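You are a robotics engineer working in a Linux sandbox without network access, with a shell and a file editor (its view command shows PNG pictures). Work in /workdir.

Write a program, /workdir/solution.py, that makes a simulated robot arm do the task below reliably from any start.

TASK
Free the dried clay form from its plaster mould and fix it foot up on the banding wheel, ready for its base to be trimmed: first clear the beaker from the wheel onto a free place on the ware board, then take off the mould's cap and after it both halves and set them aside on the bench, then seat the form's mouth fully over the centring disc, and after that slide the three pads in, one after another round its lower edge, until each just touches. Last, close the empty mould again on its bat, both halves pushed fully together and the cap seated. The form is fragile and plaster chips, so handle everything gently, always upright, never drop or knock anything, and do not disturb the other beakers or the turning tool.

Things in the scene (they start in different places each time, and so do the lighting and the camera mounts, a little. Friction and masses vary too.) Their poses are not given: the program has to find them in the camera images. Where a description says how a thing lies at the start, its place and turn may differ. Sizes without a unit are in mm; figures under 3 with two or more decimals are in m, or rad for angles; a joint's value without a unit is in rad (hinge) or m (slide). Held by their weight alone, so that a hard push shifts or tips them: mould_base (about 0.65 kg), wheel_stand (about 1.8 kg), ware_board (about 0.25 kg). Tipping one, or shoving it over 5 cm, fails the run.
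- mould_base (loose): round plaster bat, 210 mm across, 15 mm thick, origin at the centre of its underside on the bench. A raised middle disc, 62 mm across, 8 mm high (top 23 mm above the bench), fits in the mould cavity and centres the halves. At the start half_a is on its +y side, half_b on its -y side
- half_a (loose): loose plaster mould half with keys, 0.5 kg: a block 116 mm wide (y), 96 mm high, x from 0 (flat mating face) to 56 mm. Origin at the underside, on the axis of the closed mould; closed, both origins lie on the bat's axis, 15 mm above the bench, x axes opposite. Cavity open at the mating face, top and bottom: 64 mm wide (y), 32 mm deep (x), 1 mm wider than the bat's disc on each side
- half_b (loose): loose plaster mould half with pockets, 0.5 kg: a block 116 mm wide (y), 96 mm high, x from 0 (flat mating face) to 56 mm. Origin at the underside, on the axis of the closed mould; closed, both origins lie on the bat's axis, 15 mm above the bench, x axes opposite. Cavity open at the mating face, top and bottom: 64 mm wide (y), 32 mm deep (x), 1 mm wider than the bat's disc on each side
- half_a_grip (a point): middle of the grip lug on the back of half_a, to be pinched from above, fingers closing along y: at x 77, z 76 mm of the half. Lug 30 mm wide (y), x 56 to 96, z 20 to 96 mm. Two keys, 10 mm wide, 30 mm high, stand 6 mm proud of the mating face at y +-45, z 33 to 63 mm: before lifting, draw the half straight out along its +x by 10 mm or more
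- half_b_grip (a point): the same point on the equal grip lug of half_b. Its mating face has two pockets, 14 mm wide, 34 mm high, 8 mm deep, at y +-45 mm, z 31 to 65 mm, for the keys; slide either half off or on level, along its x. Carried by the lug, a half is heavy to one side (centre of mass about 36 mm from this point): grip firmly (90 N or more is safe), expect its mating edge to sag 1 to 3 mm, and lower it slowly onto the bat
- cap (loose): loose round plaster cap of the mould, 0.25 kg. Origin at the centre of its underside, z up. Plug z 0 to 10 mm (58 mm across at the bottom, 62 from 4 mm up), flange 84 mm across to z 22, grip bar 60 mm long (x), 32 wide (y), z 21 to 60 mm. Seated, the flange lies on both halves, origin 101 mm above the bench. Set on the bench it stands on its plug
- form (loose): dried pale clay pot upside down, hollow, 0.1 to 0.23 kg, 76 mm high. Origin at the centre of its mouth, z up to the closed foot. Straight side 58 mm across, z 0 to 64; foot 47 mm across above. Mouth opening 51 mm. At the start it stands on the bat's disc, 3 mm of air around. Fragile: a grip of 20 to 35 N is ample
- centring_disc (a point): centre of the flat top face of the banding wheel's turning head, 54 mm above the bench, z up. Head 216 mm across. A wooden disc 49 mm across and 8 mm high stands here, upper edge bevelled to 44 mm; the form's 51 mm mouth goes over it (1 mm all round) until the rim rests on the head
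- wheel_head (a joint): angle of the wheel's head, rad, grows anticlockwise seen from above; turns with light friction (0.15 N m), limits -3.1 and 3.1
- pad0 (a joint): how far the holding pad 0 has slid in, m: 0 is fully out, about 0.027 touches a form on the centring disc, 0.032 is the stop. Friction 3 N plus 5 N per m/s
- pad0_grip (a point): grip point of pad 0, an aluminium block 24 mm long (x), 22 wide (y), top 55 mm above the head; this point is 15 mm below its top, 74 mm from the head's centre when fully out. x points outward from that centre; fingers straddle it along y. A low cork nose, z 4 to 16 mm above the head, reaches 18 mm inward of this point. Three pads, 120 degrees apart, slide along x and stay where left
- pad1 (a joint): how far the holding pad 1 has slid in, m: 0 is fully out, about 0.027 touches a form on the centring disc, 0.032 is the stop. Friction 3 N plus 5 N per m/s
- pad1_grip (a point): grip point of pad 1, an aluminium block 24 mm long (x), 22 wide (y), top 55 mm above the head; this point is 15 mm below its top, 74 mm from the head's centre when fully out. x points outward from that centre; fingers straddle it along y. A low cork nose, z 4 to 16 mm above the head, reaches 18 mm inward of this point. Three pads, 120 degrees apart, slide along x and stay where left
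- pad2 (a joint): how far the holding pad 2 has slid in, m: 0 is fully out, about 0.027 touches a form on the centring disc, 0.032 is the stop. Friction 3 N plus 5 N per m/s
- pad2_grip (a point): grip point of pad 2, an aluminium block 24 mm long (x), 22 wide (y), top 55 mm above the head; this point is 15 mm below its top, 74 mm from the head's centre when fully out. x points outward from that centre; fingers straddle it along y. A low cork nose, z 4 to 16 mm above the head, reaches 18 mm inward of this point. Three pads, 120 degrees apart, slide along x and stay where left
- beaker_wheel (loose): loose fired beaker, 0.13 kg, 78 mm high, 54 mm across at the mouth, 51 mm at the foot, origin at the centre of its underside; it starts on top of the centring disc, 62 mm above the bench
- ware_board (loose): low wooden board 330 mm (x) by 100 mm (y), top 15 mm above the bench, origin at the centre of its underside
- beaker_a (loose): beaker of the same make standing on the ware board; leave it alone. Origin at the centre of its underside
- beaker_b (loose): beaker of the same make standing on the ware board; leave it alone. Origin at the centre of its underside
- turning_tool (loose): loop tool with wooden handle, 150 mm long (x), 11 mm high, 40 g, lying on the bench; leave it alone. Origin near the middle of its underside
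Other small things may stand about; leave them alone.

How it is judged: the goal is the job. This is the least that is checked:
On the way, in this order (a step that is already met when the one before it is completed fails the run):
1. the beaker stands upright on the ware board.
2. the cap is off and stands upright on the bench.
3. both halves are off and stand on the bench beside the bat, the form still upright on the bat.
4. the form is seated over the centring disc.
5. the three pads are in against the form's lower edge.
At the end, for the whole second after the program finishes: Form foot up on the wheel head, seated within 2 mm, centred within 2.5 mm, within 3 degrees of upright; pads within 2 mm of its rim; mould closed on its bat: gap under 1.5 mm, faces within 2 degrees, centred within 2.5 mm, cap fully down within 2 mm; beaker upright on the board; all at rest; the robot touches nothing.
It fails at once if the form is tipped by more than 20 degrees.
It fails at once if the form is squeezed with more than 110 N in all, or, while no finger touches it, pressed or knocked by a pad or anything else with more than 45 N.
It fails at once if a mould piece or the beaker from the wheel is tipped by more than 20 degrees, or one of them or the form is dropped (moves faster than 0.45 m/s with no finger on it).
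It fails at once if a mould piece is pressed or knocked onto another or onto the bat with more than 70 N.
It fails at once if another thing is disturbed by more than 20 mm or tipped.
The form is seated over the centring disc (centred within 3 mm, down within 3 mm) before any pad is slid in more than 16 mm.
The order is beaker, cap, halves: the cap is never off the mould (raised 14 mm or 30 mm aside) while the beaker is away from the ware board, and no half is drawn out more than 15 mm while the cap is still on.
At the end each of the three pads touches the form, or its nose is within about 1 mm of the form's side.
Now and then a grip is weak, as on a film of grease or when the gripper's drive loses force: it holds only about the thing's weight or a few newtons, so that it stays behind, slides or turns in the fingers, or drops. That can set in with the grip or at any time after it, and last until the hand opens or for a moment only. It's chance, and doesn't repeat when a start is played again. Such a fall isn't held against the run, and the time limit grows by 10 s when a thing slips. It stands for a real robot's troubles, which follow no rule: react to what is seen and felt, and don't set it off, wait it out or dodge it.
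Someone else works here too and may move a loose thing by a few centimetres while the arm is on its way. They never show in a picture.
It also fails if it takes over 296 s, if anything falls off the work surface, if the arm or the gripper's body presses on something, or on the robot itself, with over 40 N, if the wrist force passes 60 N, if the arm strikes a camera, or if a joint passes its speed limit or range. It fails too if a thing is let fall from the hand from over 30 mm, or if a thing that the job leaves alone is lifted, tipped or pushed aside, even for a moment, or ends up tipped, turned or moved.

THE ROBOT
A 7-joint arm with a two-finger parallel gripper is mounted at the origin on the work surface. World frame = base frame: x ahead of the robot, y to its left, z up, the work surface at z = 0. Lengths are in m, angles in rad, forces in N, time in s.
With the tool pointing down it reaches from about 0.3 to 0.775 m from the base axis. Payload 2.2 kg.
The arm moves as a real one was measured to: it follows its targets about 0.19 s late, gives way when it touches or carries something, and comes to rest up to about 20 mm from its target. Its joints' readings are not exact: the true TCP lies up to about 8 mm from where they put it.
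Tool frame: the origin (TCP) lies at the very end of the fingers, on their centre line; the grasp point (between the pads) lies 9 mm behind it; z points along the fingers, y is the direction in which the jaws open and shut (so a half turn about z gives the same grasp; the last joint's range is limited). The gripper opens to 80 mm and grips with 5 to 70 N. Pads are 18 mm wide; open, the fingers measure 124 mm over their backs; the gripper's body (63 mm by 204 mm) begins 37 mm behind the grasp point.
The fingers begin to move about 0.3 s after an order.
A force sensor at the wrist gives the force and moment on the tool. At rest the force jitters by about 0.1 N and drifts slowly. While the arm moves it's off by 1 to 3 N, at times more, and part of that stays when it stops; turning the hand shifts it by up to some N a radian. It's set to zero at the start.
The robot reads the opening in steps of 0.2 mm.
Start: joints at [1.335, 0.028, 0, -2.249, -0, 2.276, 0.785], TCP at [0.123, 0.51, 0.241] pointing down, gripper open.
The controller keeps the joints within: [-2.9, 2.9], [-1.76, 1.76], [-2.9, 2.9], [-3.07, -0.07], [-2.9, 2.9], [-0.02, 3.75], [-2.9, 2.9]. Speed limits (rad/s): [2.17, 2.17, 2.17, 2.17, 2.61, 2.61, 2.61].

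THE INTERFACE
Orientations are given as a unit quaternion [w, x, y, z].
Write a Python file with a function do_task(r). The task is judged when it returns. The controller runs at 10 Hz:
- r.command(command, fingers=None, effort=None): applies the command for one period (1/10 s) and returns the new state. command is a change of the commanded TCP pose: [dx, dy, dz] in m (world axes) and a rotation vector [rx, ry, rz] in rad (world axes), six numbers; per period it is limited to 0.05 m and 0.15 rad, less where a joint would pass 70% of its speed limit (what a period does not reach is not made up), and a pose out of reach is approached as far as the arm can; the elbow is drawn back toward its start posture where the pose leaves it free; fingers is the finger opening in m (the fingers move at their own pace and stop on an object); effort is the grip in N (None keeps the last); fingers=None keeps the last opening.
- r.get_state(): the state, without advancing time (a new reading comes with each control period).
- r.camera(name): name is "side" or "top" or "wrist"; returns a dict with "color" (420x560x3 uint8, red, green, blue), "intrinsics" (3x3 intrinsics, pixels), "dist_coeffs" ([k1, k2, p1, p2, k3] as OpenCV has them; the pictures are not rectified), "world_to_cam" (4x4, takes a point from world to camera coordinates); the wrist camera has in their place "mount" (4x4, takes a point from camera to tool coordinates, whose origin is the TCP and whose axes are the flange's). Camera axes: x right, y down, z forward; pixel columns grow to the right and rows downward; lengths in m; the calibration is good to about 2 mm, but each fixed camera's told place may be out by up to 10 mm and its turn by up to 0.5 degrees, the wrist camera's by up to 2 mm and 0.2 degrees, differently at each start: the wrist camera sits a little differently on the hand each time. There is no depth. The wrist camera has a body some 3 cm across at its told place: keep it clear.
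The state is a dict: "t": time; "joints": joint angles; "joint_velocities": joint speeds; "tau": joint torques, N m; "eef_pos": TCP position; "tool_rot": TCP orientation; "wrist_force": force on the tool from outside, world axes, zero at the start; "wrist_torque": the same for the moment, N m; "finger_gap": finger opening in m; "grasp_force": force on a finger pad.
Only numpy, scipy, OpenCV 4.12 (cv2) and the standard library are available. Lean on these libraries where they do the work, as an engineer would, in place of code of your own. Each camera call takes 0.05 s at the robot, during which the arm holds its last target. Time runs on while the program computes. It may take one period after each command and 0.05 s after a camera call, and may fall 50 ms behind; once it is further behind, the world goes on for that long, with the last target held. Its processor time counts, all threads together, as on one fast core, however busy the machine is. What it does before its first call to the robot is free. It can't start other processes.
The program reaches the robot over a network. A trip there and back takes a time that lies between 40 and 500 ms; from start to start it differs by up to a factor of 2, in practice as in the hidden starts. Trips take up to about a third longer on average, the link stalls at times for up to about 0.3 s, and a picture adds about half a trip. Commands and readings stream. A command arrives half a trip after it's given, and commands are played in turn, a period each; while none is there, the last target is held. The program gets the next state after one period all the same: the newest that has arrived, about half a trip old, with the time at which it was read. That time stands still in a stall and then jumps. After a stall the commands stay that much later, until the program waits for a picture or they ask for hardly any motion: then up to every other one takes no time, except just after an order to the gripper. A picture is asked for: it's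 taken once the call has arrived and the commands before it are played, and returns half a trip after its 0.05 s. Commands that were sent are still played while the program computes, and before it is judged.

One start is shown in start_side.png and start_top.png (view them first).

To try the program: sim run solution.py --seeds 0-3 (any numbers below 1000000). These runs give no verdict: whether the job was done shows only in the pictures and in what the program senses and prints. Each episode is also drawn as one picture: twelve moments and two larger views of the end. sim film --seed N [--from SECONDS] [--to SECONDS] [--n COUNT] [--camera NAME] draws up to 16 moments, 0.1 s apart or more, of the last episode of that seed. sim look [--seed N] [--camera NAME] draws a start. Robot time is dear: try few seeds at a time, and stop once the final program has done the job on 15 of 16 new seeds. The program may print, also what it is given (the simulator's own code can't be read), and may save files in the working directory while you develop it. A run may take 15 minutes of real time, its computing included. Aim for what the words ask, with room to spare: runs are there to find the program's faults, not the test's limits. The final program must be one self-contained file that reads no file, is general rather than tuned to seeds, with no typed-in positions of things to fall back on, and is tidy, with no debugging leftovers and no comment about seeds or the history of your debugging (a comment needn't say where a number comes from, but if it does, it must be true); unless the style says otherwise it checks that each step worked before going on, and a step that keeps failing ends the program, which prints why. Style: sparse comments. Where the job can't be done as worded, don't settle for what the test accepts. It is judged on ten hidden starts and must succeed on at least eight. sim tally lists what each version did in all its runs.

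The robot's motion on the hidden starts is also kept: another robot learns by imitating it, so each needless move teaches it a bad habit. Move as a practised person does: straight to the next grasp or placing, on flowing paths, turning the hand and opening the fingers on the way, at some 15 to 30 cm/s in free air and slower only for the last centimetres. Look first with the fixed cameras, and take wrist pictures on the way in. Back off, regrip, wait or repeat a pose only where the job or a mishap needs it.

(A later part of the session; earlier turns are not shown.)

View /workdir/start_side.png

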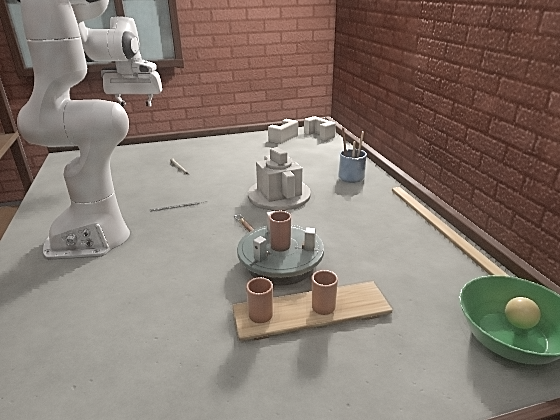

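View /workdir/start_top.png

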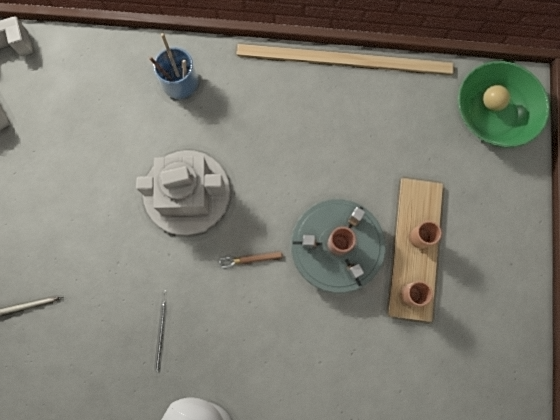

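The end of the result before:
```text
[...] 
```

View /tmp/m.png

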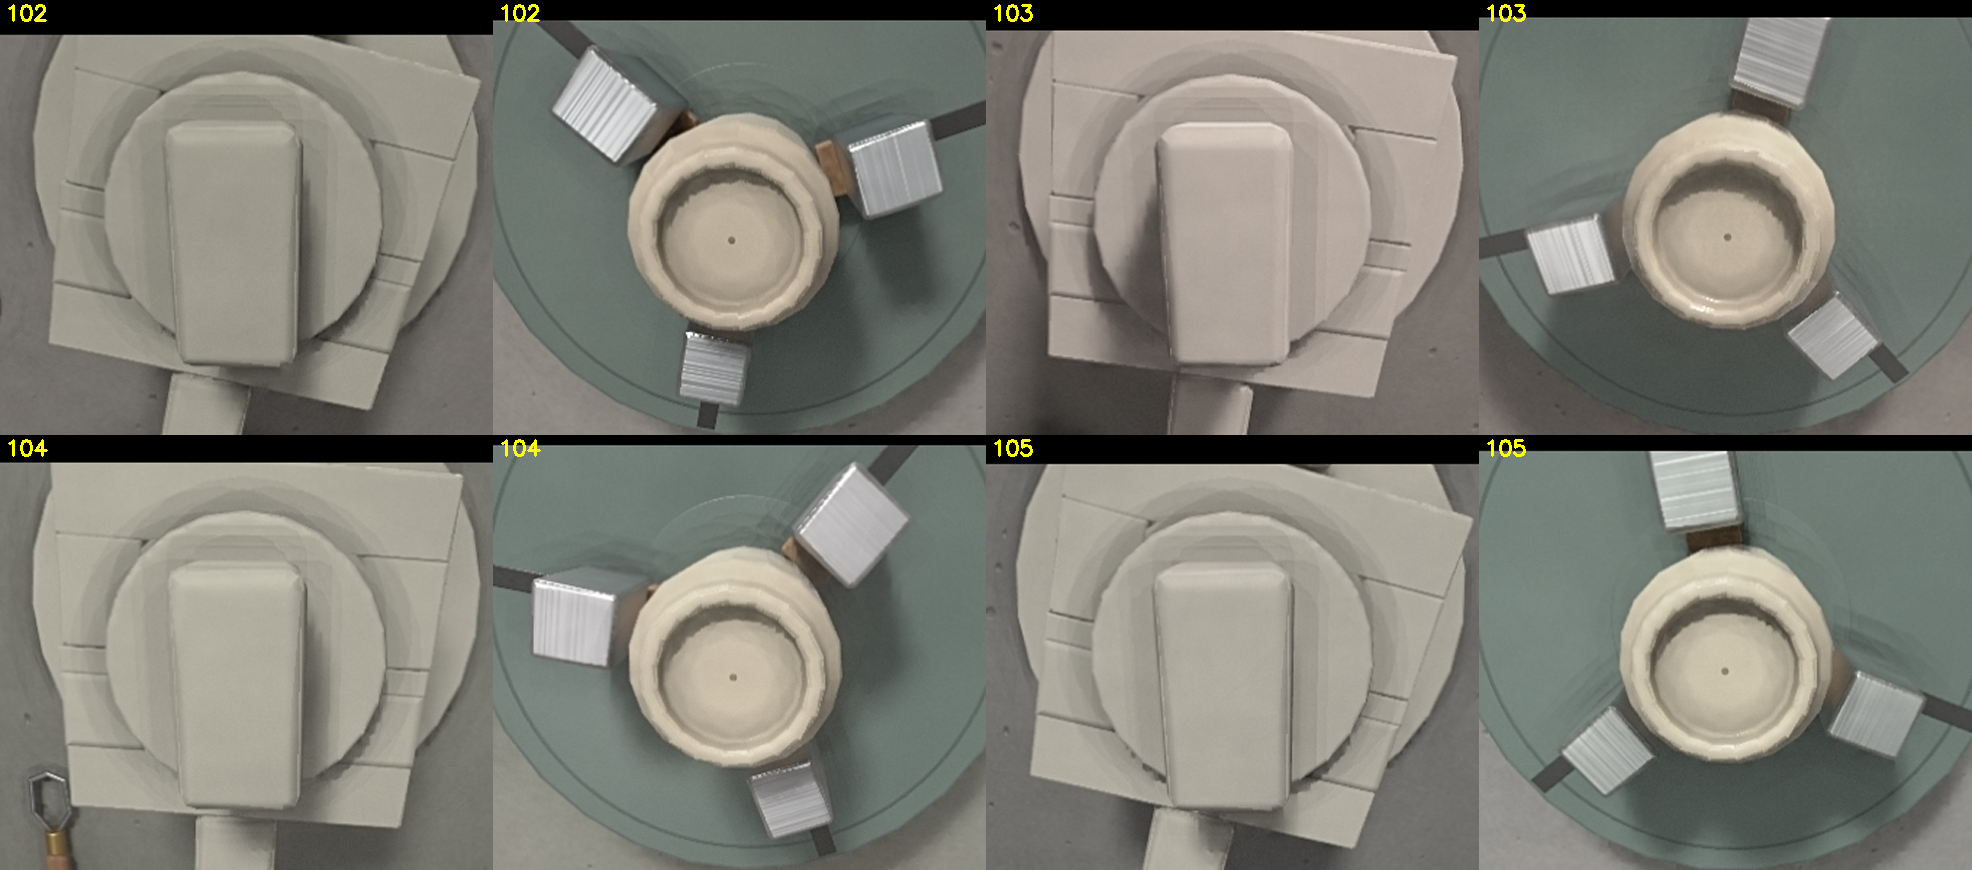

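```bash
cd /workdir && cat src/a_vision.py src/b_scene.py src/c_arm.py src/d_job.py | cmp - solution.py && wc -l solution.py && time sim run solution.py --seeds 200-203 2>&1 | tail -60
```

```text
1645 solution.py
seed 200: ran (99.32 s, 3.57 s of it while the program computed)
  peaks (forces smoothed over 0.04 s; joint_speed as a share of its limit): {'wrist_N': 5.72, 'joint_speed': 0.38}
  printed:
    Mishap: the half a has turned in the fingers.
    Mishap: the half b has turned in the fingers.
    Done. As seen: form 0.3 mm off centre, mould 1.5 mm off centre, seam 0.0 mm and 0.1 degrees.
seed 201: ran (96.22 s, 3.42 s of it while the program computed)
  peaks (forces smoothed over 0.04 s; joint_speed as a share of its limit): {'wrist_N': 5.93, 'joint_speed': 0.39}
  printed:
    Done. As seen: form 0.3 mm off centre, mould 1.6 mm off centre, seam 0.0 mm and 1.2 degrees.
seed 202: ran (93.71 s, 3.4 s of it while the program computed)
  peaks (forces smoothed over 0.04 s; joint_speed as a share of its limit): {'wrist_N': 6.46, 'joint_speed': 0.39}
  printed:
    Done. As seen: form 0.1 mm off centre, mould 1.2 mm off centre, seam 0.0 mm and 0.2 degrees.
seed 203: ran (92.88 s, 3.52 s of it while the program computed)
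  peaks (forces smoothed over 0.04 s; joint_speed as a share of its limit): {'wrist_N': 5.97, 'joint_speed': 0.39}
  printed:
    Done. As seen: form 0.2 mm off centre, mould 1.7 mm off centre, seam 0.0 mm and 0.4 degrees.
seed 200 drawn, picture: /workdir/pics/film_61_200.png
seed 201 drawn, picture: /workdir/pics/film_61_201.png
seed 202 drawn, picture: /workdir/pics/film_61_202.png
seed 203 drawn, picture: /workdir/pics/film_61_203.png
4 run

real	2m55.251s
user	0m0.028s
sys	0m0.017s
```

View /workdir/pics/film_61_200.png

```bash
cd /workdir && cat src/d_job.py
```

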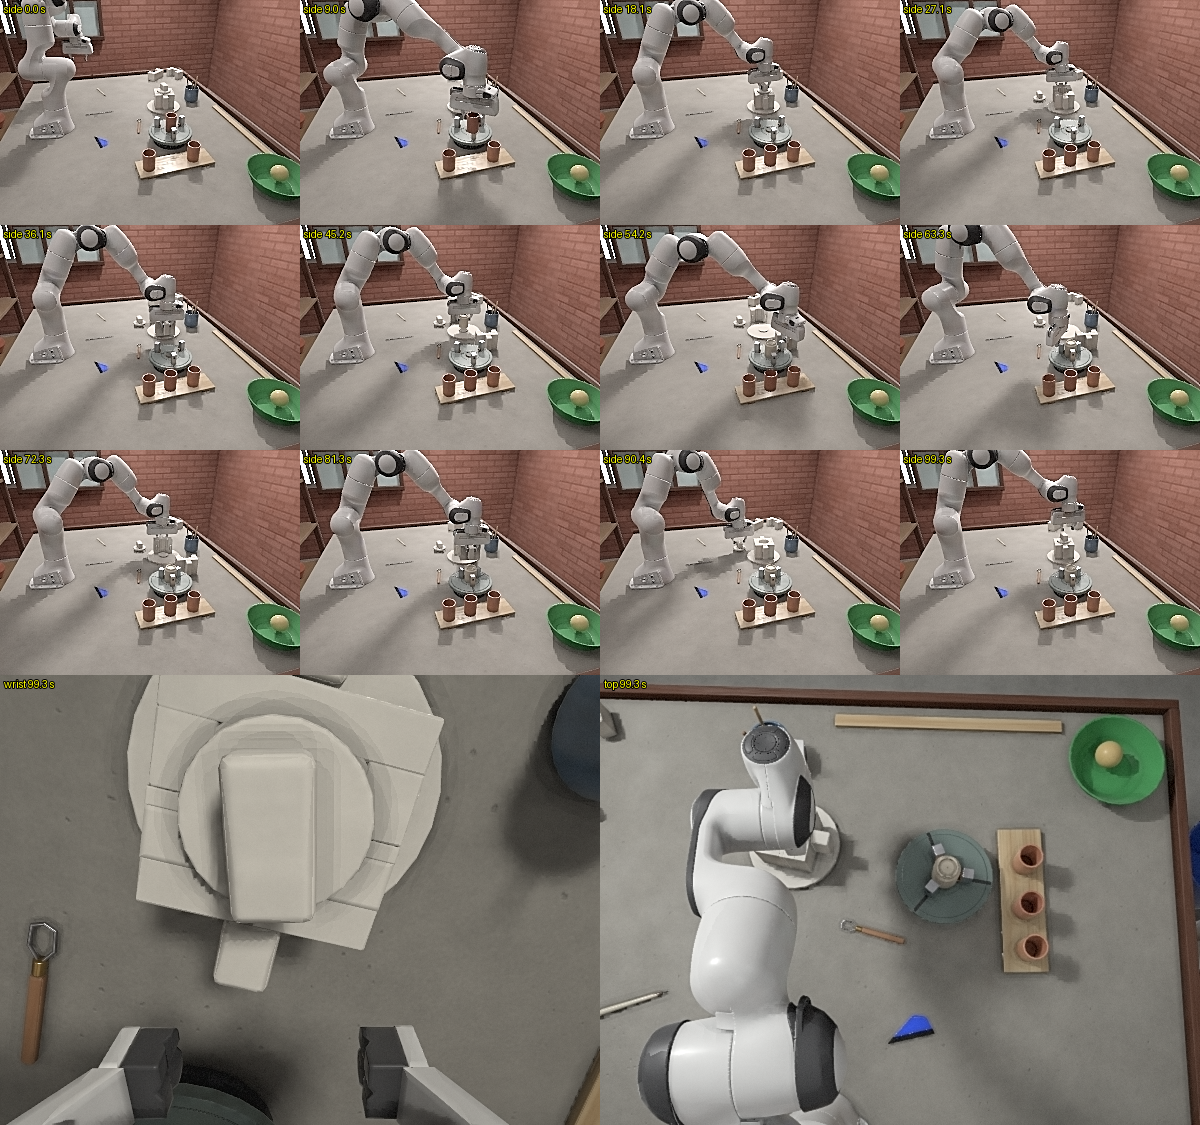

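```text


# ---------------------------------------------------------------- the job

FAST, CARRY, NEAR, TOUCH = 0.28, 0.22, 0.09, 0.016  # m/s
SIDE_ROOM, HEAD_ROOM = 0.017, 0.022
WRIST_RANGE = (-1.9, 3.55)  # hand yaw relative to the direction from the base
TIP = 0.0088  # from the TCP to the side of the fingertips
GRASP_POINT = np.array([0, 0, 0.009])
PAD_STROKE, PAD_FRICTION = 0.027, 3.0
SENSOR_ARM = 0.2  # lever of a sideways push at the fingertips, as the wrist sensor has it
TRIES = 5


def raised(point, height):
    return point + [0, 0, height, 0, 0, 0]


def block_gaps(points, blocks, obstacles):
    """Level distance and headroom between obstacle points and each block of the hand at each path point."""
    points, obstacles = np.float32(points), np.float32(obstacles)
    dx, dy = obstacles[:, 0] - points[:, :1], obstacles[:, 1] - points[:, 1:2]
    c, s = np.cos(points[:, 5:]), np.sin(points[:, 5:])
    x, y = c * dx + s * dy, c * dy - s * dx
    for cx, cy, hx, hy, radius, bottom in np.float32(blocks):
        out_x, out_y = np.maximum(abs(x - cx) - hx, 0), np.maximum(abs(y - cy) - hy, 0)
        yield np.sqrt(out_x ** 2 + out_y ** 2) - radius, points[:, 2:3] + bottom - obstacles[:, 2]


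def slip_moves():
    """Ways in which a thing can slide and turn between the pads, in the hand's frame."""
    moves = []
    for pitch in np.radians(np.arange(-54, 54.1, 3)):
        turn = moved(pose(*GRASP_POINT), [0, 0, 0, 0, pitch, 0]) @ pose(*-GRASP_POINT)
        moves += [pose(x * MM, 0, z * MM) @ turn for x in np.arange(-10, 11, 2.5) for z in np.arange(-22.5, 3, 2.5)]
    return np.array(moves)


SLIPS = slip_moves()


class Job:
    def __init__(self, robot):
        self.scene = Scene()
        self.robot, self.arm = robot, Arm(robot)
        self.held, self.in_hand = None, np.eye(4)
        self.stood_at, self.bound_for = np.eye(4), np.eye(4)
        self.unloaded = None  # the empty hand's readings, while those of the load are being watched
        self.skim = 0.0  # how much closer than the hand the load may pass over things
        self.lost = set()  # things whose pose is in doubt
        self.leaving = []  # legs that free the hand before its next journey
        self.mount_fix, self.seen_from = np.eye(4), np.eye(4)
        self.sightings = Counter()
        self.bench, self.mould_yaw = 0.0, 0.0

    # ------------------------------------------------------------ looking

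    def survey(self):
        """Find the things from above, and the wrist camera's true place from the fingertips it sees."""
        top, wrist = self.robot.camera("top"), self.robot.camera("wrist")
        self.scene.survey(View(top, np.linalg.inv(top["world_to_cam"]), []))
        self.mould_yaw = yaw_of(self.scene.halves[0].pose)
        view, tips = View(wrist, np.array(wrist["mount"]), []), make_fingertip_marks(self.arm.gap)
        starts = [pose(0, y * MM, z * MM) for y, z in product((-1.5, 0, 1.5), (-2, 0, 2))]
        if view.fit_from(tips, starts, spread(2, 2, 0, 0)) > 0.6:
            self.mount_fix = np.linalg.inv(tips.pose)

    def see(self):
        shot, self.seen_from = self.arm.photograph()
        fingers = make_fingers(self.arm.gap)
        fingers.pose = self.seen_from @ FLIP
        if self.held:
            self.held.pose = self.seen_from @ self.in_hand
        near = [t for t in self.scene.things if apart(t.pose, fingers.pose) < 0.3 and t not in self.lost]
        return View(shot, fingers.pose @ self.mount_fix @ shot["mount"], [fingers, *near])

    def locate(self, view, things, riders=(), span=0.055, turn=0.3, z=4.0, tilt=0.4):
        """Find things that stand together; the riders are moved with them."""
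        first, turning = things[0], any(t.turn for t in things)
        before = {thing: thing.pose for thing in (*things, *riders)}

        def place_all(T):
            for thing in before:
                thing.pose = T @ relative(before[thing], before[first])

        def settle(start, reaches):
            place_all(start)
            return view.fit(things, errors, reaches), first.pose

        expected, errors = levelled(first.pose), spread(20, z, tilt, 6 * turning)
        place_all(expected)
        view.blockers = [t for t in view.blockers if t not in riders]
        view.find(things, span, turn * turning, errors)
        view.blockers += riders
        trials = [settle(first.pose, (2, 2))]
        if trials[0][0] < 0.5:  # shadows can mislead the wide search
            trials += [settle(expected @ pose(x * MM, y * MM), (6, 4, 2, 2)) for x, y in product((-4, 0, 4), repeat=2)]
        score, best = max(trials, key=lambda trial: trial[0])
        place_all(best if score > 0.35 else before[first])
        if score <= 0.35:
            raise Mishap(f"the {first.name} is not seen where it should be")

    def locate_base(self, view, things, riders, span):
        """Find the wheel or the bat, and learn from it how the top camera and the hand's reading are out."""
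        base, scene, sightings = things[0], self.scene, self.sightings
        before, (z, tilt) = base.pose, (4.0, 0.4) if sightings[base] < 2 else (0.1, 0.2)
        self.locate(view, things, riders, span, 6 * span, z, tilt)
        sightings[base] += 1
        turn = np.cross(base.pose[:3, 2], UP) / min(sum(sightings.values()) + 0.5, 5)
        shift, yaw = base.pose[:3, 3] - before[:3, 3], wrap(yaw_of(before) - yaw_of(base.pose))
        if sightings[base] == 1 and np.linalg.norm(shift) < 0.028 and abs(yaw) < 4 * DEG:  # else it was moved
            turn[2] = yaw / len(sightings)
            scene.clutter += shift
            for thing in scene.things:
                if all(apart(thing.pose, seen.pose) > 0.1 for seen in sightings):
                    thing.pose = moved(thing.pose, shift)
        self.arm.recalibrate(turn)
        fix = moved(self.seen_from, np.r_[0, 0, 0, turn]) @ np.linalg.inv(self.seen_from)
        view.camera, self.seen_from = fix @ view.camera, fix @ self.seen_from
        for thing in {view.blockers[0], *things, *riders, self.held} - {None}:
            thing.pose = fix @ thing.pose

    def standing_on(self, base, radius):
        return [t for t in self.scene.things
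                if t not in (base, self.held, *self.lost) and apart(t.pose, base.pose) < radius]

    def slide_of(self, k):
        return relative(self.scene.wheel.pose, self.scene.pads[k].pose)[0, 3]

    def locate_wheel(self, view, span=0.055, slides=()):
        wheel = self.scene.wheel
        self.locate_base(view, [wheel], self.standing_on(wheel, 0.04), span)
        for k, pad in enumerate(self.scene.pads):
            before = pad.pose
            tried = np.clip(np.r_[self.slide_of(k) + np.array([-4, 0, 4]) * MM, slides], 0, PAD_STROKE)
            starts = [wheel.pose @ pose(yaw=k * THIRD) @ pose(-slide) for slide in tried]
            if view.fit_from(pad, starts, np.array([3 * MM, 0, 0, 0, 0, 0]), (4, 2)) < 0.3:
                pad.pose = before

    def locate_mould(self, view, span=0.055):
        scene, bat = self.scene, self.scene.bat
        stack = self.standing_on(bat, 0.012)
        halves = [t for t in stack if t in scene.halves and len(view.outline([t])[0]) > 60]
        if self.held in scene.halves:
            halves = []  # the one in the hand shades the other
        shown = stack if stack == [scene.form] else halves
        self.locate_base(view, [bat, *shown], [t for t in stack if t not in shown], span)
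        if halves and view.fit([bat], spread(2, 0.1, 0.05, 0), (4, 2, 2)) < 0.3:
            self.locate(view, [bat], z=1.5)
        self.bench = bat.pose[2, 3]
        for half in halves:
            half.pose = pose(*half.pose[:2, 3], self.bench + 0.015, yaw_of(half.pose))
            if view.fit([half], spread(2, 0.3, 0.1, 1.5), (4, 2, 2)) < 0.35:
                self.locate_alone(view, half)

    def locate_support(self, view, thing, span=0.055):
        if apart(thing.pose, self.scene.wheel.pose) < 0.04:
            self.locate_wheel(view, span)
        elif apart(thing.pose, self.scene.bat.pose) < 0.012:
            self.locate_mould(view, span)

    def locate_alone(self, view, thing):
        try:
            self.locate(view, [thing], turn=0.5, z=2.0, tilt=8 if tilt_of(thing.pose) > 3 * DEG else 0.4)
        except Mishap:
            self.lost.add(thing)
            raise
        if thing is self.scene.cap:
            starts = [thing.pose @ pose(yaw=yaw) for yaw in np.radians([-24, -16, -8, 0, 8, 16, 24])]
            view.fit_from(thing, starts, spread(2, 1, 0.2))

    def search(self, thing):
        """Look from higher up for a thing that has got away, on any surface it may stand on."""
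        scene = self.scene
        goal = self.hand_point(pose(*thing.pose[:2, 3], self.bench + 0.22, self.arm.point[5]) @ pose(0.02))
        goal[:2] *= np.clip(np.linalg.norm(goal[:2]), REACH[0], REACH[1] - 0.04) / np.linalg.norm(goal[:2])
        self.travel(goal, thing.grip.opening)
        view, last, trials = self.see(), thing.pose, []
        twins = scene.ware if thing is scene.beaker else [t for t in scene.halves if thing in scene.halves]

        def distinct():
            centre = pose(thing.grip.centre)
            return all(t is thing or apart(t.pose @ centre, thing.pose @ centre) > 0.04 for t in twins)

        for height in (0.0, 0.018, 0.057) + (0.103,) * (thing is scene.cap):
            thing.pose = pose(*last[:2, 3], self.bench + height, yaw_of(last))
            errors = spread(20, 6, 4, 8 * bool(thing.turn))
            trials.append((view.find([thing], 0.12, min(thing.turn / 2, 0.8), errors, 4, distinct), thing.pose))
        score, thing.pose = max(trials, key=lambda trial: trial[0])
        if score < 0.42 or tilt_of(thing.pose) > 20 * DEG:
            thing.pose = last
            raise Mishap(f"the {thing.name} is nowhere to be seen standing upright")
        self.lost.remove(thing)

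    def measure_in_hand(self, view):
        """Update how the held thing sits in the fingers; returns how far it has slid and turned."""
        thing, before, hand = self.held, self.in_hand, self.seen_from
        errors = np.array([1.5 * MM, 0.3 * MM, 1.5 * MM, 0.1 * DEG, 1.5 * DEG, 0.1 * DEG])
        pivot = apply(np.linalg.inv(before), GRASP_POINT)
        starts = view.likeliest(thing, hand @ SLIPS @ np.linalg.inv(hand), 3)
        thing.pose = hand @ before
        kept = view.fit([thing], errors, pivot=pivot) + 0.15, thing.pose
        score, thing.pose = max(kept, (view.fit_from(thing, starts, errors, pivot=pivot), thing.pose),
                                key=lambda trial: trial[0])
        if score < 0.45:
            thing.pose = hand @ before
            return np.inf, np.inf
        self.in_hand = relative(thing.pose, hand)
        return np.linalg.norm(apply(self.in_hand, pivot) - GRASP_POINT), tilt_of(relative(self.in_hand, before))

    def look_with_load(self):
        view = self.see()
        self.measure_in_hand(view)
        if -self.in_hand[2, 3] > self.held.grip.z + 0.014 or tilt_of(self.in_hand) > 8 * DEG:
            raise Slip(f"the {self.held.name} has slipped in the fingers")
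        return view

    # ------------------------------------------------------------ planning

    def blocks(self, opening):
        """The hand and its load as rounded blocks: centre x and y, half sizes, radius, underside."""
        blocks = [[0, 0, TIP, opening / 2 + 0.015, 0, 0], [0, 0, 0.011, opening / 2 + 0.027, 0, 0.018],
                  [0, 0, 0.032, 0.102, 0, 0.046], [0.084, -0.009, 0, 0, 0.02, 0.075]]
        for solid in self.held.solids if self.held else ():
            x, y, z = apply(self.in_hand, solid.block[[0, 1, 5]])
            blocks.append([x, y, *solid.block[2:5], z + self.skim])
        return np.array(blocks)

    def obstacles(self, points, ignored):
        """The highest point in each small square near the path points."""
        found = np.vstack([self.scene.clutter] + [apply(t.pose, t.hull) for t in self.scene.things
                                                  if t not in (self.held, ignored)])
        low, high = points[:, :2].min(0) - 0.17, points[:, :2].max(0) + 0.17
        found = found[((found[:, :2] > low) & (found[:, :2] < high)).all(1)]
        found = found[np.argsort(-found[:, 2])]
        cells = np.floor(found[:, :2] / 0.005) @ (1, 1000)
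        return np.vstack([found[np.unique(cells, return_index=True)[1]], np.zeros(3)])

    def safe_height(self, points, opening):
        blocks = self.blocks(opening)
        height = np.full(len(points), self.bench - blocks[:, 5].min())
        for distance, headroom in block_gaps(points, blocks, self.obstacles(points, None)):
            height = np.maximum(height, points[:, 2] - np.where(distance < SIDE_ROOM, headroom, 1).min(1))
        return height + HEAD_ROOM

    def room(self, points, ignored=None):
        gaps = block_gaps(points, self.blocks(self.held.grip.opening), self.obstacles(points, ignored))
        return np.min([np.maximum(distance, 2.2 * headroom).min(1) for distance, headroom in gaps], axis=0)

    def clear_of_things(self, point):
        return raised(point, max(self.safe_height(point[None], self.arm.gap)[0] - point[2], 0))

    def route(self, start, goal, opening=0.0):
        """Legs of a taut path over whatever stands between two points; with a half, it may swerve to stay low."""
        count = int(np.linalg.norm(((goal - start) * METRIC)[[0, 1, 5]]) / 0.008) + 2
        share, speed = np.linspace(0, 1, count), CARRY if self.held else FAST
        bow, paths = np.outer(np.sin(np.pi * share), np.r_[unit(np.cross(UP, (goal - start)[:3])), 0, 0, 0]), []
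        for swerve in np.array([0, 15, -15, 32, -32, 50, -50]) * MM if self.held in self.scene.halves else (0,):
            points = np.linspace(start, goal, count) + swerve * bow
            points[:, 2] = np.maximum(self.safe_height(points, max(opening, self.arm.gap)), points[:, 2])
            paths.append((points[:, 2].max() + 0.6 * abs(swerve), swerve, points))
        _, swerve, points = min(paths, key=lambda path: path[0])
        heights, rounding = points[:, 2], 0.04
        if self.held and np.linalg.norm((as_pose(start) @ self.in_hand - self.stood_at)[:3, 3]) < 0.004:
            # Straight up at first, so that a thing which stays behind is not dragged over.
            straight = start[2] + 0.7 * self.held.grip_depth
            heights[0] = max(heights[0], straight + 0.018)
            rounding = heights[0] - straight
        corners = [0]
        while (k := corners[-1]) < count - 1:
            slopes = (heights[k + 1:] - heights[k]) / np.arange(1, count - k)
            corners.append(k + np.nonzero(slopes > slopes.max() - 1e-5)[0][-1] + 1)
        points[:, 2] = np.interp(range(count), corners, heights[corners])
        if swerve:
            corners = sorted(corners + [k for k in range(0, count, 4) if np.abs(np.subtract(corners, k)).min() > 1])
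        return [(points[k], speed, 0.04 if k else rounding) for k in corners] + [(goal, speed, 0.02)]
< truncated lines 277-557 >
...ng.grip.weight)
            if thing in self.scene.halves:
                self.lay_half_down()
            else:
                self.put_down()
        else:
            arm.weight = thing.grip.weight

    def put_down(self):
        """Stand a slipping load on the nearest safe place and let go."""
        arm, hanging = self.arm, self.held.pose
        if np.linalg.norm((hanging - self.stood_at)[:3, 3]) < 0.003:
            return self.release(self.stood_at)
        goals = [self.placing_point(levelled(T)) for T in (self.stood_at, self.bound_for)
                 if T[2, 3] < hanging[2, 3] + 0.003] + [self.bench_spot(hanging)]
        goal = min(goals, key=lambda point: np.linalg.norm(((point - arm.point) * METRIC)[[0, 1, 5]]))
        height = max(arm.point[2] - goal[2], 0)
        if np.linalg.norm((goal - arm.point)[:2]) < 0.006:
            legs = [(raised(goal, height), NEAR, 0.01)]
        else:
            legs, height = self.route(arm.point, raised(goal, 0.025)), 0.025
        self.touch_down(goal, legs, min(height, 0.014), watch=False)
        self.release(as_pose(goal) @ self.in_hand)

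    def lay_half_down(self):
        """A slipping half swings in the fingers: never raise it, but stand it on its edge and roll it flat."""
        arm, half, bat = self.arm, self.held, self.scene.bat
        over_bat = apart(half.pose, bat.pose) < 0.095 and half.pose[2, 3] > self.bench + 0.011
        height, shift = half.pose[2, 3] - self.bench - 0.015 * over_bat, np.zeros(2)

        def pivot():
            return apply(np.linalg.inv(self.in_hand), GRASP_POINT)

        def push_through(positions):
            arm.follow([(np.r_[position, arm.point[3:]], 0.05, 0.01) for position in positions],
                       lambda: np.linalg.norm(arm.force) > 12)
            arm.hold(3)
            arm.rest_here()
            self.measure_in_hand(self.see())

        if not over_bat and min(apart(half.pose, T) for T in (self.stood_at, self.bound_for)) > 0.03:
            swung, self.in_hand = self.in_hand, pose(*GRASP_POINT, yaw_of(self.in_hand)) @ pose(*-pivot())
            shift = (as_pose(self.bench_spot(half.pose)) @ self.in_hand - half.pose)[:2, 3]
            self.in_hand = swung
        if height > 0.003 or np.linalg.norm(shift) > 0.003:
            above = arm.point + np.r_[shift, 0, 0, 0, 0]
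            self.touch_down(raised(above, -height), [(above, NEAR, 0.01)], np.clip(height, 0, 0.012), watch=False)
            self.measure_in_hand(self.see())
        for effort in (10, 5, 5):
            tilt = tilt_of(half.pose)
            if tilt > 2 * DEG:
                if arm.state["grasp_force"] > 0.55 * half.grip.effort or effort < 10:
                    arm.effort = effort
                arm.weight = 0.0
                push_through([apply(levelled(half.pose) @ moved(np.eye(4), [0, 0, 0, 0, -share * tilt, 0]), pivot())
                              - GRASP_POINT for share in (0.7, 0.4, 0.0)])
        if over_bat and apart(half.pose, bat.pose) > 0.045:
            safe = pose(*bat.pose[:2, 3], half.pose[2, 3], yaw_of(half.pose)) @ pose(0.035)
            push_through([arm.point[:3] + (safe - half.pose)[:3, 3]])
        self.release()

    # ------------------------------------------------------------ checks

    def place_on(self, thing, base):
        """Where a free, upright thing is known to stand in the base's frame; far away otherwise."""
        if thing is self.held or thing in self.lost or tilt_of(thing.pose) > 3 * DEG:
            return np.ones(3)
        return relative(thing.pose, levelled(base.pose))[:3, 3]

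    def beaker_is_on_board(self):
        return (abs(self.place_on(self.scene.beaker, self.scene.board) - 0.015 * UP) < (0.14, 0.028, 0.01)).all()

    def is_aside(self, thing):
        x, y, z = self.place_on(thing, self.scene.bat)
        return np.hypot(x, y) > 0.07 and z < 0.009

    def form_is_seated(self):
        x, y, z = self.place_on(self.scene.form, self.scene.wheel)
        return np.hypot(x, y) < 0.0025 and z < 0.054 + 0.0035

    def pad_is_in(self, k):
        return self.scene.pads[k] not in self.lost and self.slide_of(k) > PAD_STROKE - MM

    def is_home(self, half):
        x, y, z = self.place_on(half, self.scene.bat)
        return np.hypot(x, y) < 0.0035 and z < 0.018

    def seam(self):
        """Gap and angle between the mating faces."""
        a, b = self.scene.halves
        T = relative(b.pose, a.pose) @ pose(yaw=np.pi)
        return max(-T[0, 3], 0.0), abs(yaw_of(T))

    def mould_is_closed(self):
        gap, angle = self.seam()
        return all(map(self.is_home, self.scene.halves)) and gap < 0.0015 and angle < 2 * DEG

    def cap_is_seated(self):
        x, y, z = self.place_on(self.scene.cap, self.scene.bat)
        return np.hypot(x, y) < 0.004 and z < 0.101 + 0.004

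    # ------------------------------------------------------------ the steps

    def clear_beaker(self):
        scene = self.scene
        self.pick(scene.beaker)
        view = self.carry(self.board_spot(self.arm.point[5] - np.radians([0, 20, 40, 60, 80, 100])), 0.085)
        self.locate(view.wood_only(), [scene.board], scene.ware, turn=0.15, z=0.05, tilt=0.05)
        for other in scene.ware:
            before = other.pose
            if len(view.outline([other])[0]) > 80 and view.find([other], 0.03, 0, spread(5, 2, 0, 0)) < 0.55:
                other.pose = before
        self.set_down(self.board_spot([yaw_of(scene.beaker.pose)]))

    def remove_cap(self, cap):
        self.pick(cap)
        mould = pose(*self.scene.bat.pose[:3, 3], self.mould_yaw)
        wish = mould @ pose(0.13, 0.145 * np.sign(np.linalg.inv(mould)[1, 3]))
        self.set_down(self.bench_spot(pose(*wish[:3, 3], yaw_of(self.arm.pose @ self.in_hand))))

    def on_bat(self, half):
        x, y, z = relative(half.pose, self.scene.bat.pose)[:3, 3]
        return half not in self.lost and np.hypot(x, y) < 0.05 and 0.009 < z < 0.021

    def remove_half(self, half):
        bat = self.scene.bat
        self.pick(half, self.mould_yaw)
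        if self.on_bat(half):  # free it from the keys and the form before it is lifted away
            out, self.skim = apart(half.pose, bat.pose), 0.01
            drawn, away = (self.placing_point(levelled(half.pose) @ pose(max(x - out, MM))) for x in (0.022, 0.044))
            away = self.clear_of_things(away)
            self.leaving = [(drawn, 0.045, 0.008), (away, 0.12, 0.02)]
            if away[2] - drawn[2] > 0.025:  # something stands close behind it
                self.leaving.insert(1, (raised(drawn, away[2] - drawn[2] - 0.02), 0.12, 0.015))
        self.set_down(self.bench_spot(pose(*bat.pose[:3, 3], yaw_of(half.pose)) @ pose(0.1)))

    def seat_form(self):
        wheel = self.scene.wheel
        self.pick(self.scene.form)
        near = np.arctan2(wheel.pose[1, 3], wheel.pose[0, 3]) + 0.75
        yaw = near + wrap(yaw_of(wheel.pose) - near, np.pi / 3)  # the fingers come down between the pads

        def seat():
            return self.placing_point(pose(*apply(wheel.pose, 0.054 * UP), yaw))

        self.locate_wheel(self.carry(seat(), 0.08))
        self.bound_for = as_pose(seat()) @ self.in_hand
        self.move([(raised(seat(), 0.06), 0.15, 0.015), (raised(seat(), 0.018), 0.15, 0)])
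        self.locate_wheel(self.look_with_load(), 0.01)
        self.land(seat, slow=0.012, press=3.0, tolerance=0.004)
        self.release()

    def way_to_pad(self, above):
        """From behind the last pad round the form, or else over whatever is in the way."""
        arm, centre = self.arm, self.scene.wheel.pose[:2, 3]
        if not self.leaving:
            return self.route(arm.point, above)
        back, self.leaving = self.leaving[0], []
        up = arm.point + [*0.012 * unit(arm.point[:2] - centre), 0.028, 0, 0, 0]
        middle = (up + above) / 2
        middle[:2] = centre + 0.095 * unit(middle[:2] - centre)
        return [back, (up, FAST, 0.015), (middle, FAST, 0.04), (above, FAST, 0.015)]

    def slide_pad(self, k):
        """Push a pad in with the closed fingertips until the form is felt behind it."""
        scene, arm, pad = self.scene, self.arm, self.scene.pads[k]
        if pad in self.lost:
            over = self.hand_point(pad.pose @ pose(0.06, 0, 0.19), np.pi)
            self.travel(as_point(as_pose(over) @ pose(-0.05), over[5]), 0.0)
            self.locate_wheel(self.see(), slides=np.arange(0, 0.03, 0.004))
        self.lost.add(pad)
        frame = levelled(scene.wheel.pose) @ pose(yaw=k * THIRD)
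        inward, stroke = -frame[:3, 0], PAD_STROKE - self.slide_of(k)

        def at(short):
            return self.hand_point(frame @ pose(0.086 - PAD_STROKE + TIP + short, 0, 0.096), np.pi)

        start, home, behind, free, sliding = arm.point, at(0), at(stroke + 0.012), [], []

        def short(point):
            return (home[:3] - point[:3]) @ inward

        def met():
            if np.linalg.norm((arm.point - start)[:3]) > 0.025:
                arm.fingers = 0.0
            push = arm.torque @ np.cross(UP, inward) / SENSOR_ARM  # steadier than the force reading
            left = short(arm.pose[:3, 3])
            aside = np.linalg.norm((arm.point - home)[:3] + short(arm.point) * inward)
            if aside > 0.012 or short(arm.point) < -0.02 or not free:
                free.append(push)
                return np.linalg.norm(arm.force - arm.usual()[:3]) > 8
            if short(arm.point) < stroke + 0.002:
                arm.blocked, arm.pushing = np.array([np.r_[inward, 0, 0, 0], HELD[2]]), PAD_FRICTION * inward
            push -= np.median(free[-8:])
            friction = np.median(sliding) if len(sliding) > 2 else PAD_FRICTION + 0.4
            if left > 0.005 and push > 0.8 * PAD_FRICTION:
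                sliding.append(push)
            return push > friction + (0.9 if left < 0.005 else 4) or left < -0.005

        arm.effort = 20
        legs = [*self.way_to_pad(raised(behind, 0.028)), (behind, 0.12, 0.008), (at(min(stroke, 0.003)), 0.04, 0.002),
                (at(-0.014), 0.009, 0)]
        touched = arm.follow(legs, met)
        arm.rest_here()
        arm.blocked = FREE
        self.leaving = [(raised(arm.point, 0.004) - np.r_[0.007 * inward, 0, 0, 0], NEAR, 0.004)]
        if not touched or abs(short(arm.point)) > 0.005 or np.linalg.norm((arm.point - home)[:3]) > 0.008:
            raise Mishap(f"pad {k} is not felt against the form")
        self.lost.remove(pad)
        pad.pose = frame @ pose(-PAD_STROKE)

    def replace_half(self, half):
        scene, arm = self.scene, self.arm
        other = scene.halves[half is scene.halves[0]]
        self.pick(half, self.mould_yaw)
        second = self.is_home(other)

        def at(x):
            yaw = yaw_of(other.pose) + np.pi if second else self.mould_yaw + np.pi * (half is scene.halves[1])
            return self.placing_point(pose(*apply(scene.bat.pose, 0.015 * UP), yaw) @ pose(x))

        def level(x):
            return np.r_[at(x)[:2], arm.point[2], at(x)[3:]]

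        if self.on_bat(half):
            self.unloaded = None
            self.move([(level(0.01), 0.03, 0)])
        else:
            self.locate_mould(self.carry(at(0.036), 0.02))
            self.land(lambda: at(0.016), [(raised(at(0.018), 0.014), NEAR, 0.005)], tolerance=0.005)
        self.locate_mould(self.look_with_load(), 0.004)
        home, usual = at(0), arm.force
        inward = unit((home - at(0.01))[:3])
        arm.blocked, arm.weight = np.array([np.r_[inward, 0, 0, 0], HELD[2]]), 0.6 * half.grip.weight

        def short():
            return (home[:3] - arm.pose[:3, 3]) @ inward

        def met():
            self.watch_grip()
            return short() < -0.5 * MM or (usual - arm.force) @ inward > 6

        arm.follow([(level(0.005), 0.025, 0.002), (level(-0.015), 0.01, 0)], met)
        arm.hold(2)
        arm.rest_here()
        arm.blocked = HELD
        self.release()
        if second and self.is_home(half):  # where they met, it has pushed the other half along
            other.pose = other.pose @ pose(max(relative(half.pose, other.pose)[0, 3], 0))

    def close_mould(self):
        a, b = self.scene.halves
        a_stands_out = relative(self.scene.bat.pose, a.pose)[0, 3] < -0.002 and self.is_home(b)
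        self.replace_half(b if self.is_home(a) and not a_stands_out else a)

    def replace_cap(self):
        scene = self.scene
        if not self.mould_is_closed():
            self.achieve("the mould is closed", self.mould_is_closed, self.close_mould)
        self.pick(scene.cap)
        yaw = yaw_of(scene.cap.pose)

        def seat():
            return self.placing_point(pose(*np.mean([apply(h.pose, 0.086 * UP) for h in scene.halves], axis=0), yaw))

        self.locate_mould(self.carry(seat(), 0.035))
        if not all(map(self.is_home, scene.halves)):
            raise Mishap("a half has left its place")
        self.land(seat, slow=0.013, press=3.0, tolerance=0.004)
        self.release()

    def withdraw(self):
        """Leave the mould, and look at it once more on the way out."""
        back = pose(*apply(self.scene.bat.pose, 0.2 * UP), self.arm.point[5]) @ pose(-0.05)
        self.travel(self.hand_point(back))
        self.locate_mould(self.see(), 0.01)

    def finish(self):
        if not self.mould_is_closed():
            self.close_mould()
        elif not self.cap_is_seated():
            self.replace_cap()
        self.withdraw()

    def run(self):
        scene = self.scene
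        self.survey()
        self.achieve("the beaker stands on the ware board", self.beaker_is_on_board, self.clear_beaker)
        self.achieve("the cap stands on the bench", self.is_aside, self.remove_cap, scene.cap)
        for half in scene.halves:
            self.achieve(f"{half.name} stands on the bench", self.is_aside, self.remove_half, half)
        self.achieve("the form is seated", self.form_is_seated, self.seat_form)
        for yaw in self.arm.point[5] + np.radians([0, 60, 120]):
            k = np.argmin([abs(wrap(yaw_of(pad.pose) - yaw, np.pi)) for pad in scene.pads])
            self.achieve(f"pad {k} touches the form", self.pad_is_in, self.slide_pad, k)
        self.achieve("half a is back on the bat", self.is_home, self.replace_half, scene.halves[0])
        self.achieve("the mould is closed", self.mould_is_closed, self.close_mould)
        self.achieve("the cap is seated", self.cap_is_seated, self.replace_cap)
        self.achieve("the capped mould is closed", lambda: self.mould_is_closed() and self.cap_is_seated(), self.finish)
        gap, angle = self.seam()
        print(f"Done. As seen: form {apart(scene.form.pose, scene.wheel.pose) / MM:.1f} mm off centre, "
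              f"mould {max(apart(half.pose, scene.bat.pose) for half in scene.halves) / MM:.1f} mm off centre, "
              f"seam {gap / MM:.1f} mm and {angle / DEG:.1f} degrees.")


def do_task(r):
    try:
        Job(r).run()
    except Failure as why:
        print(f"Stopped: {why}.")
```

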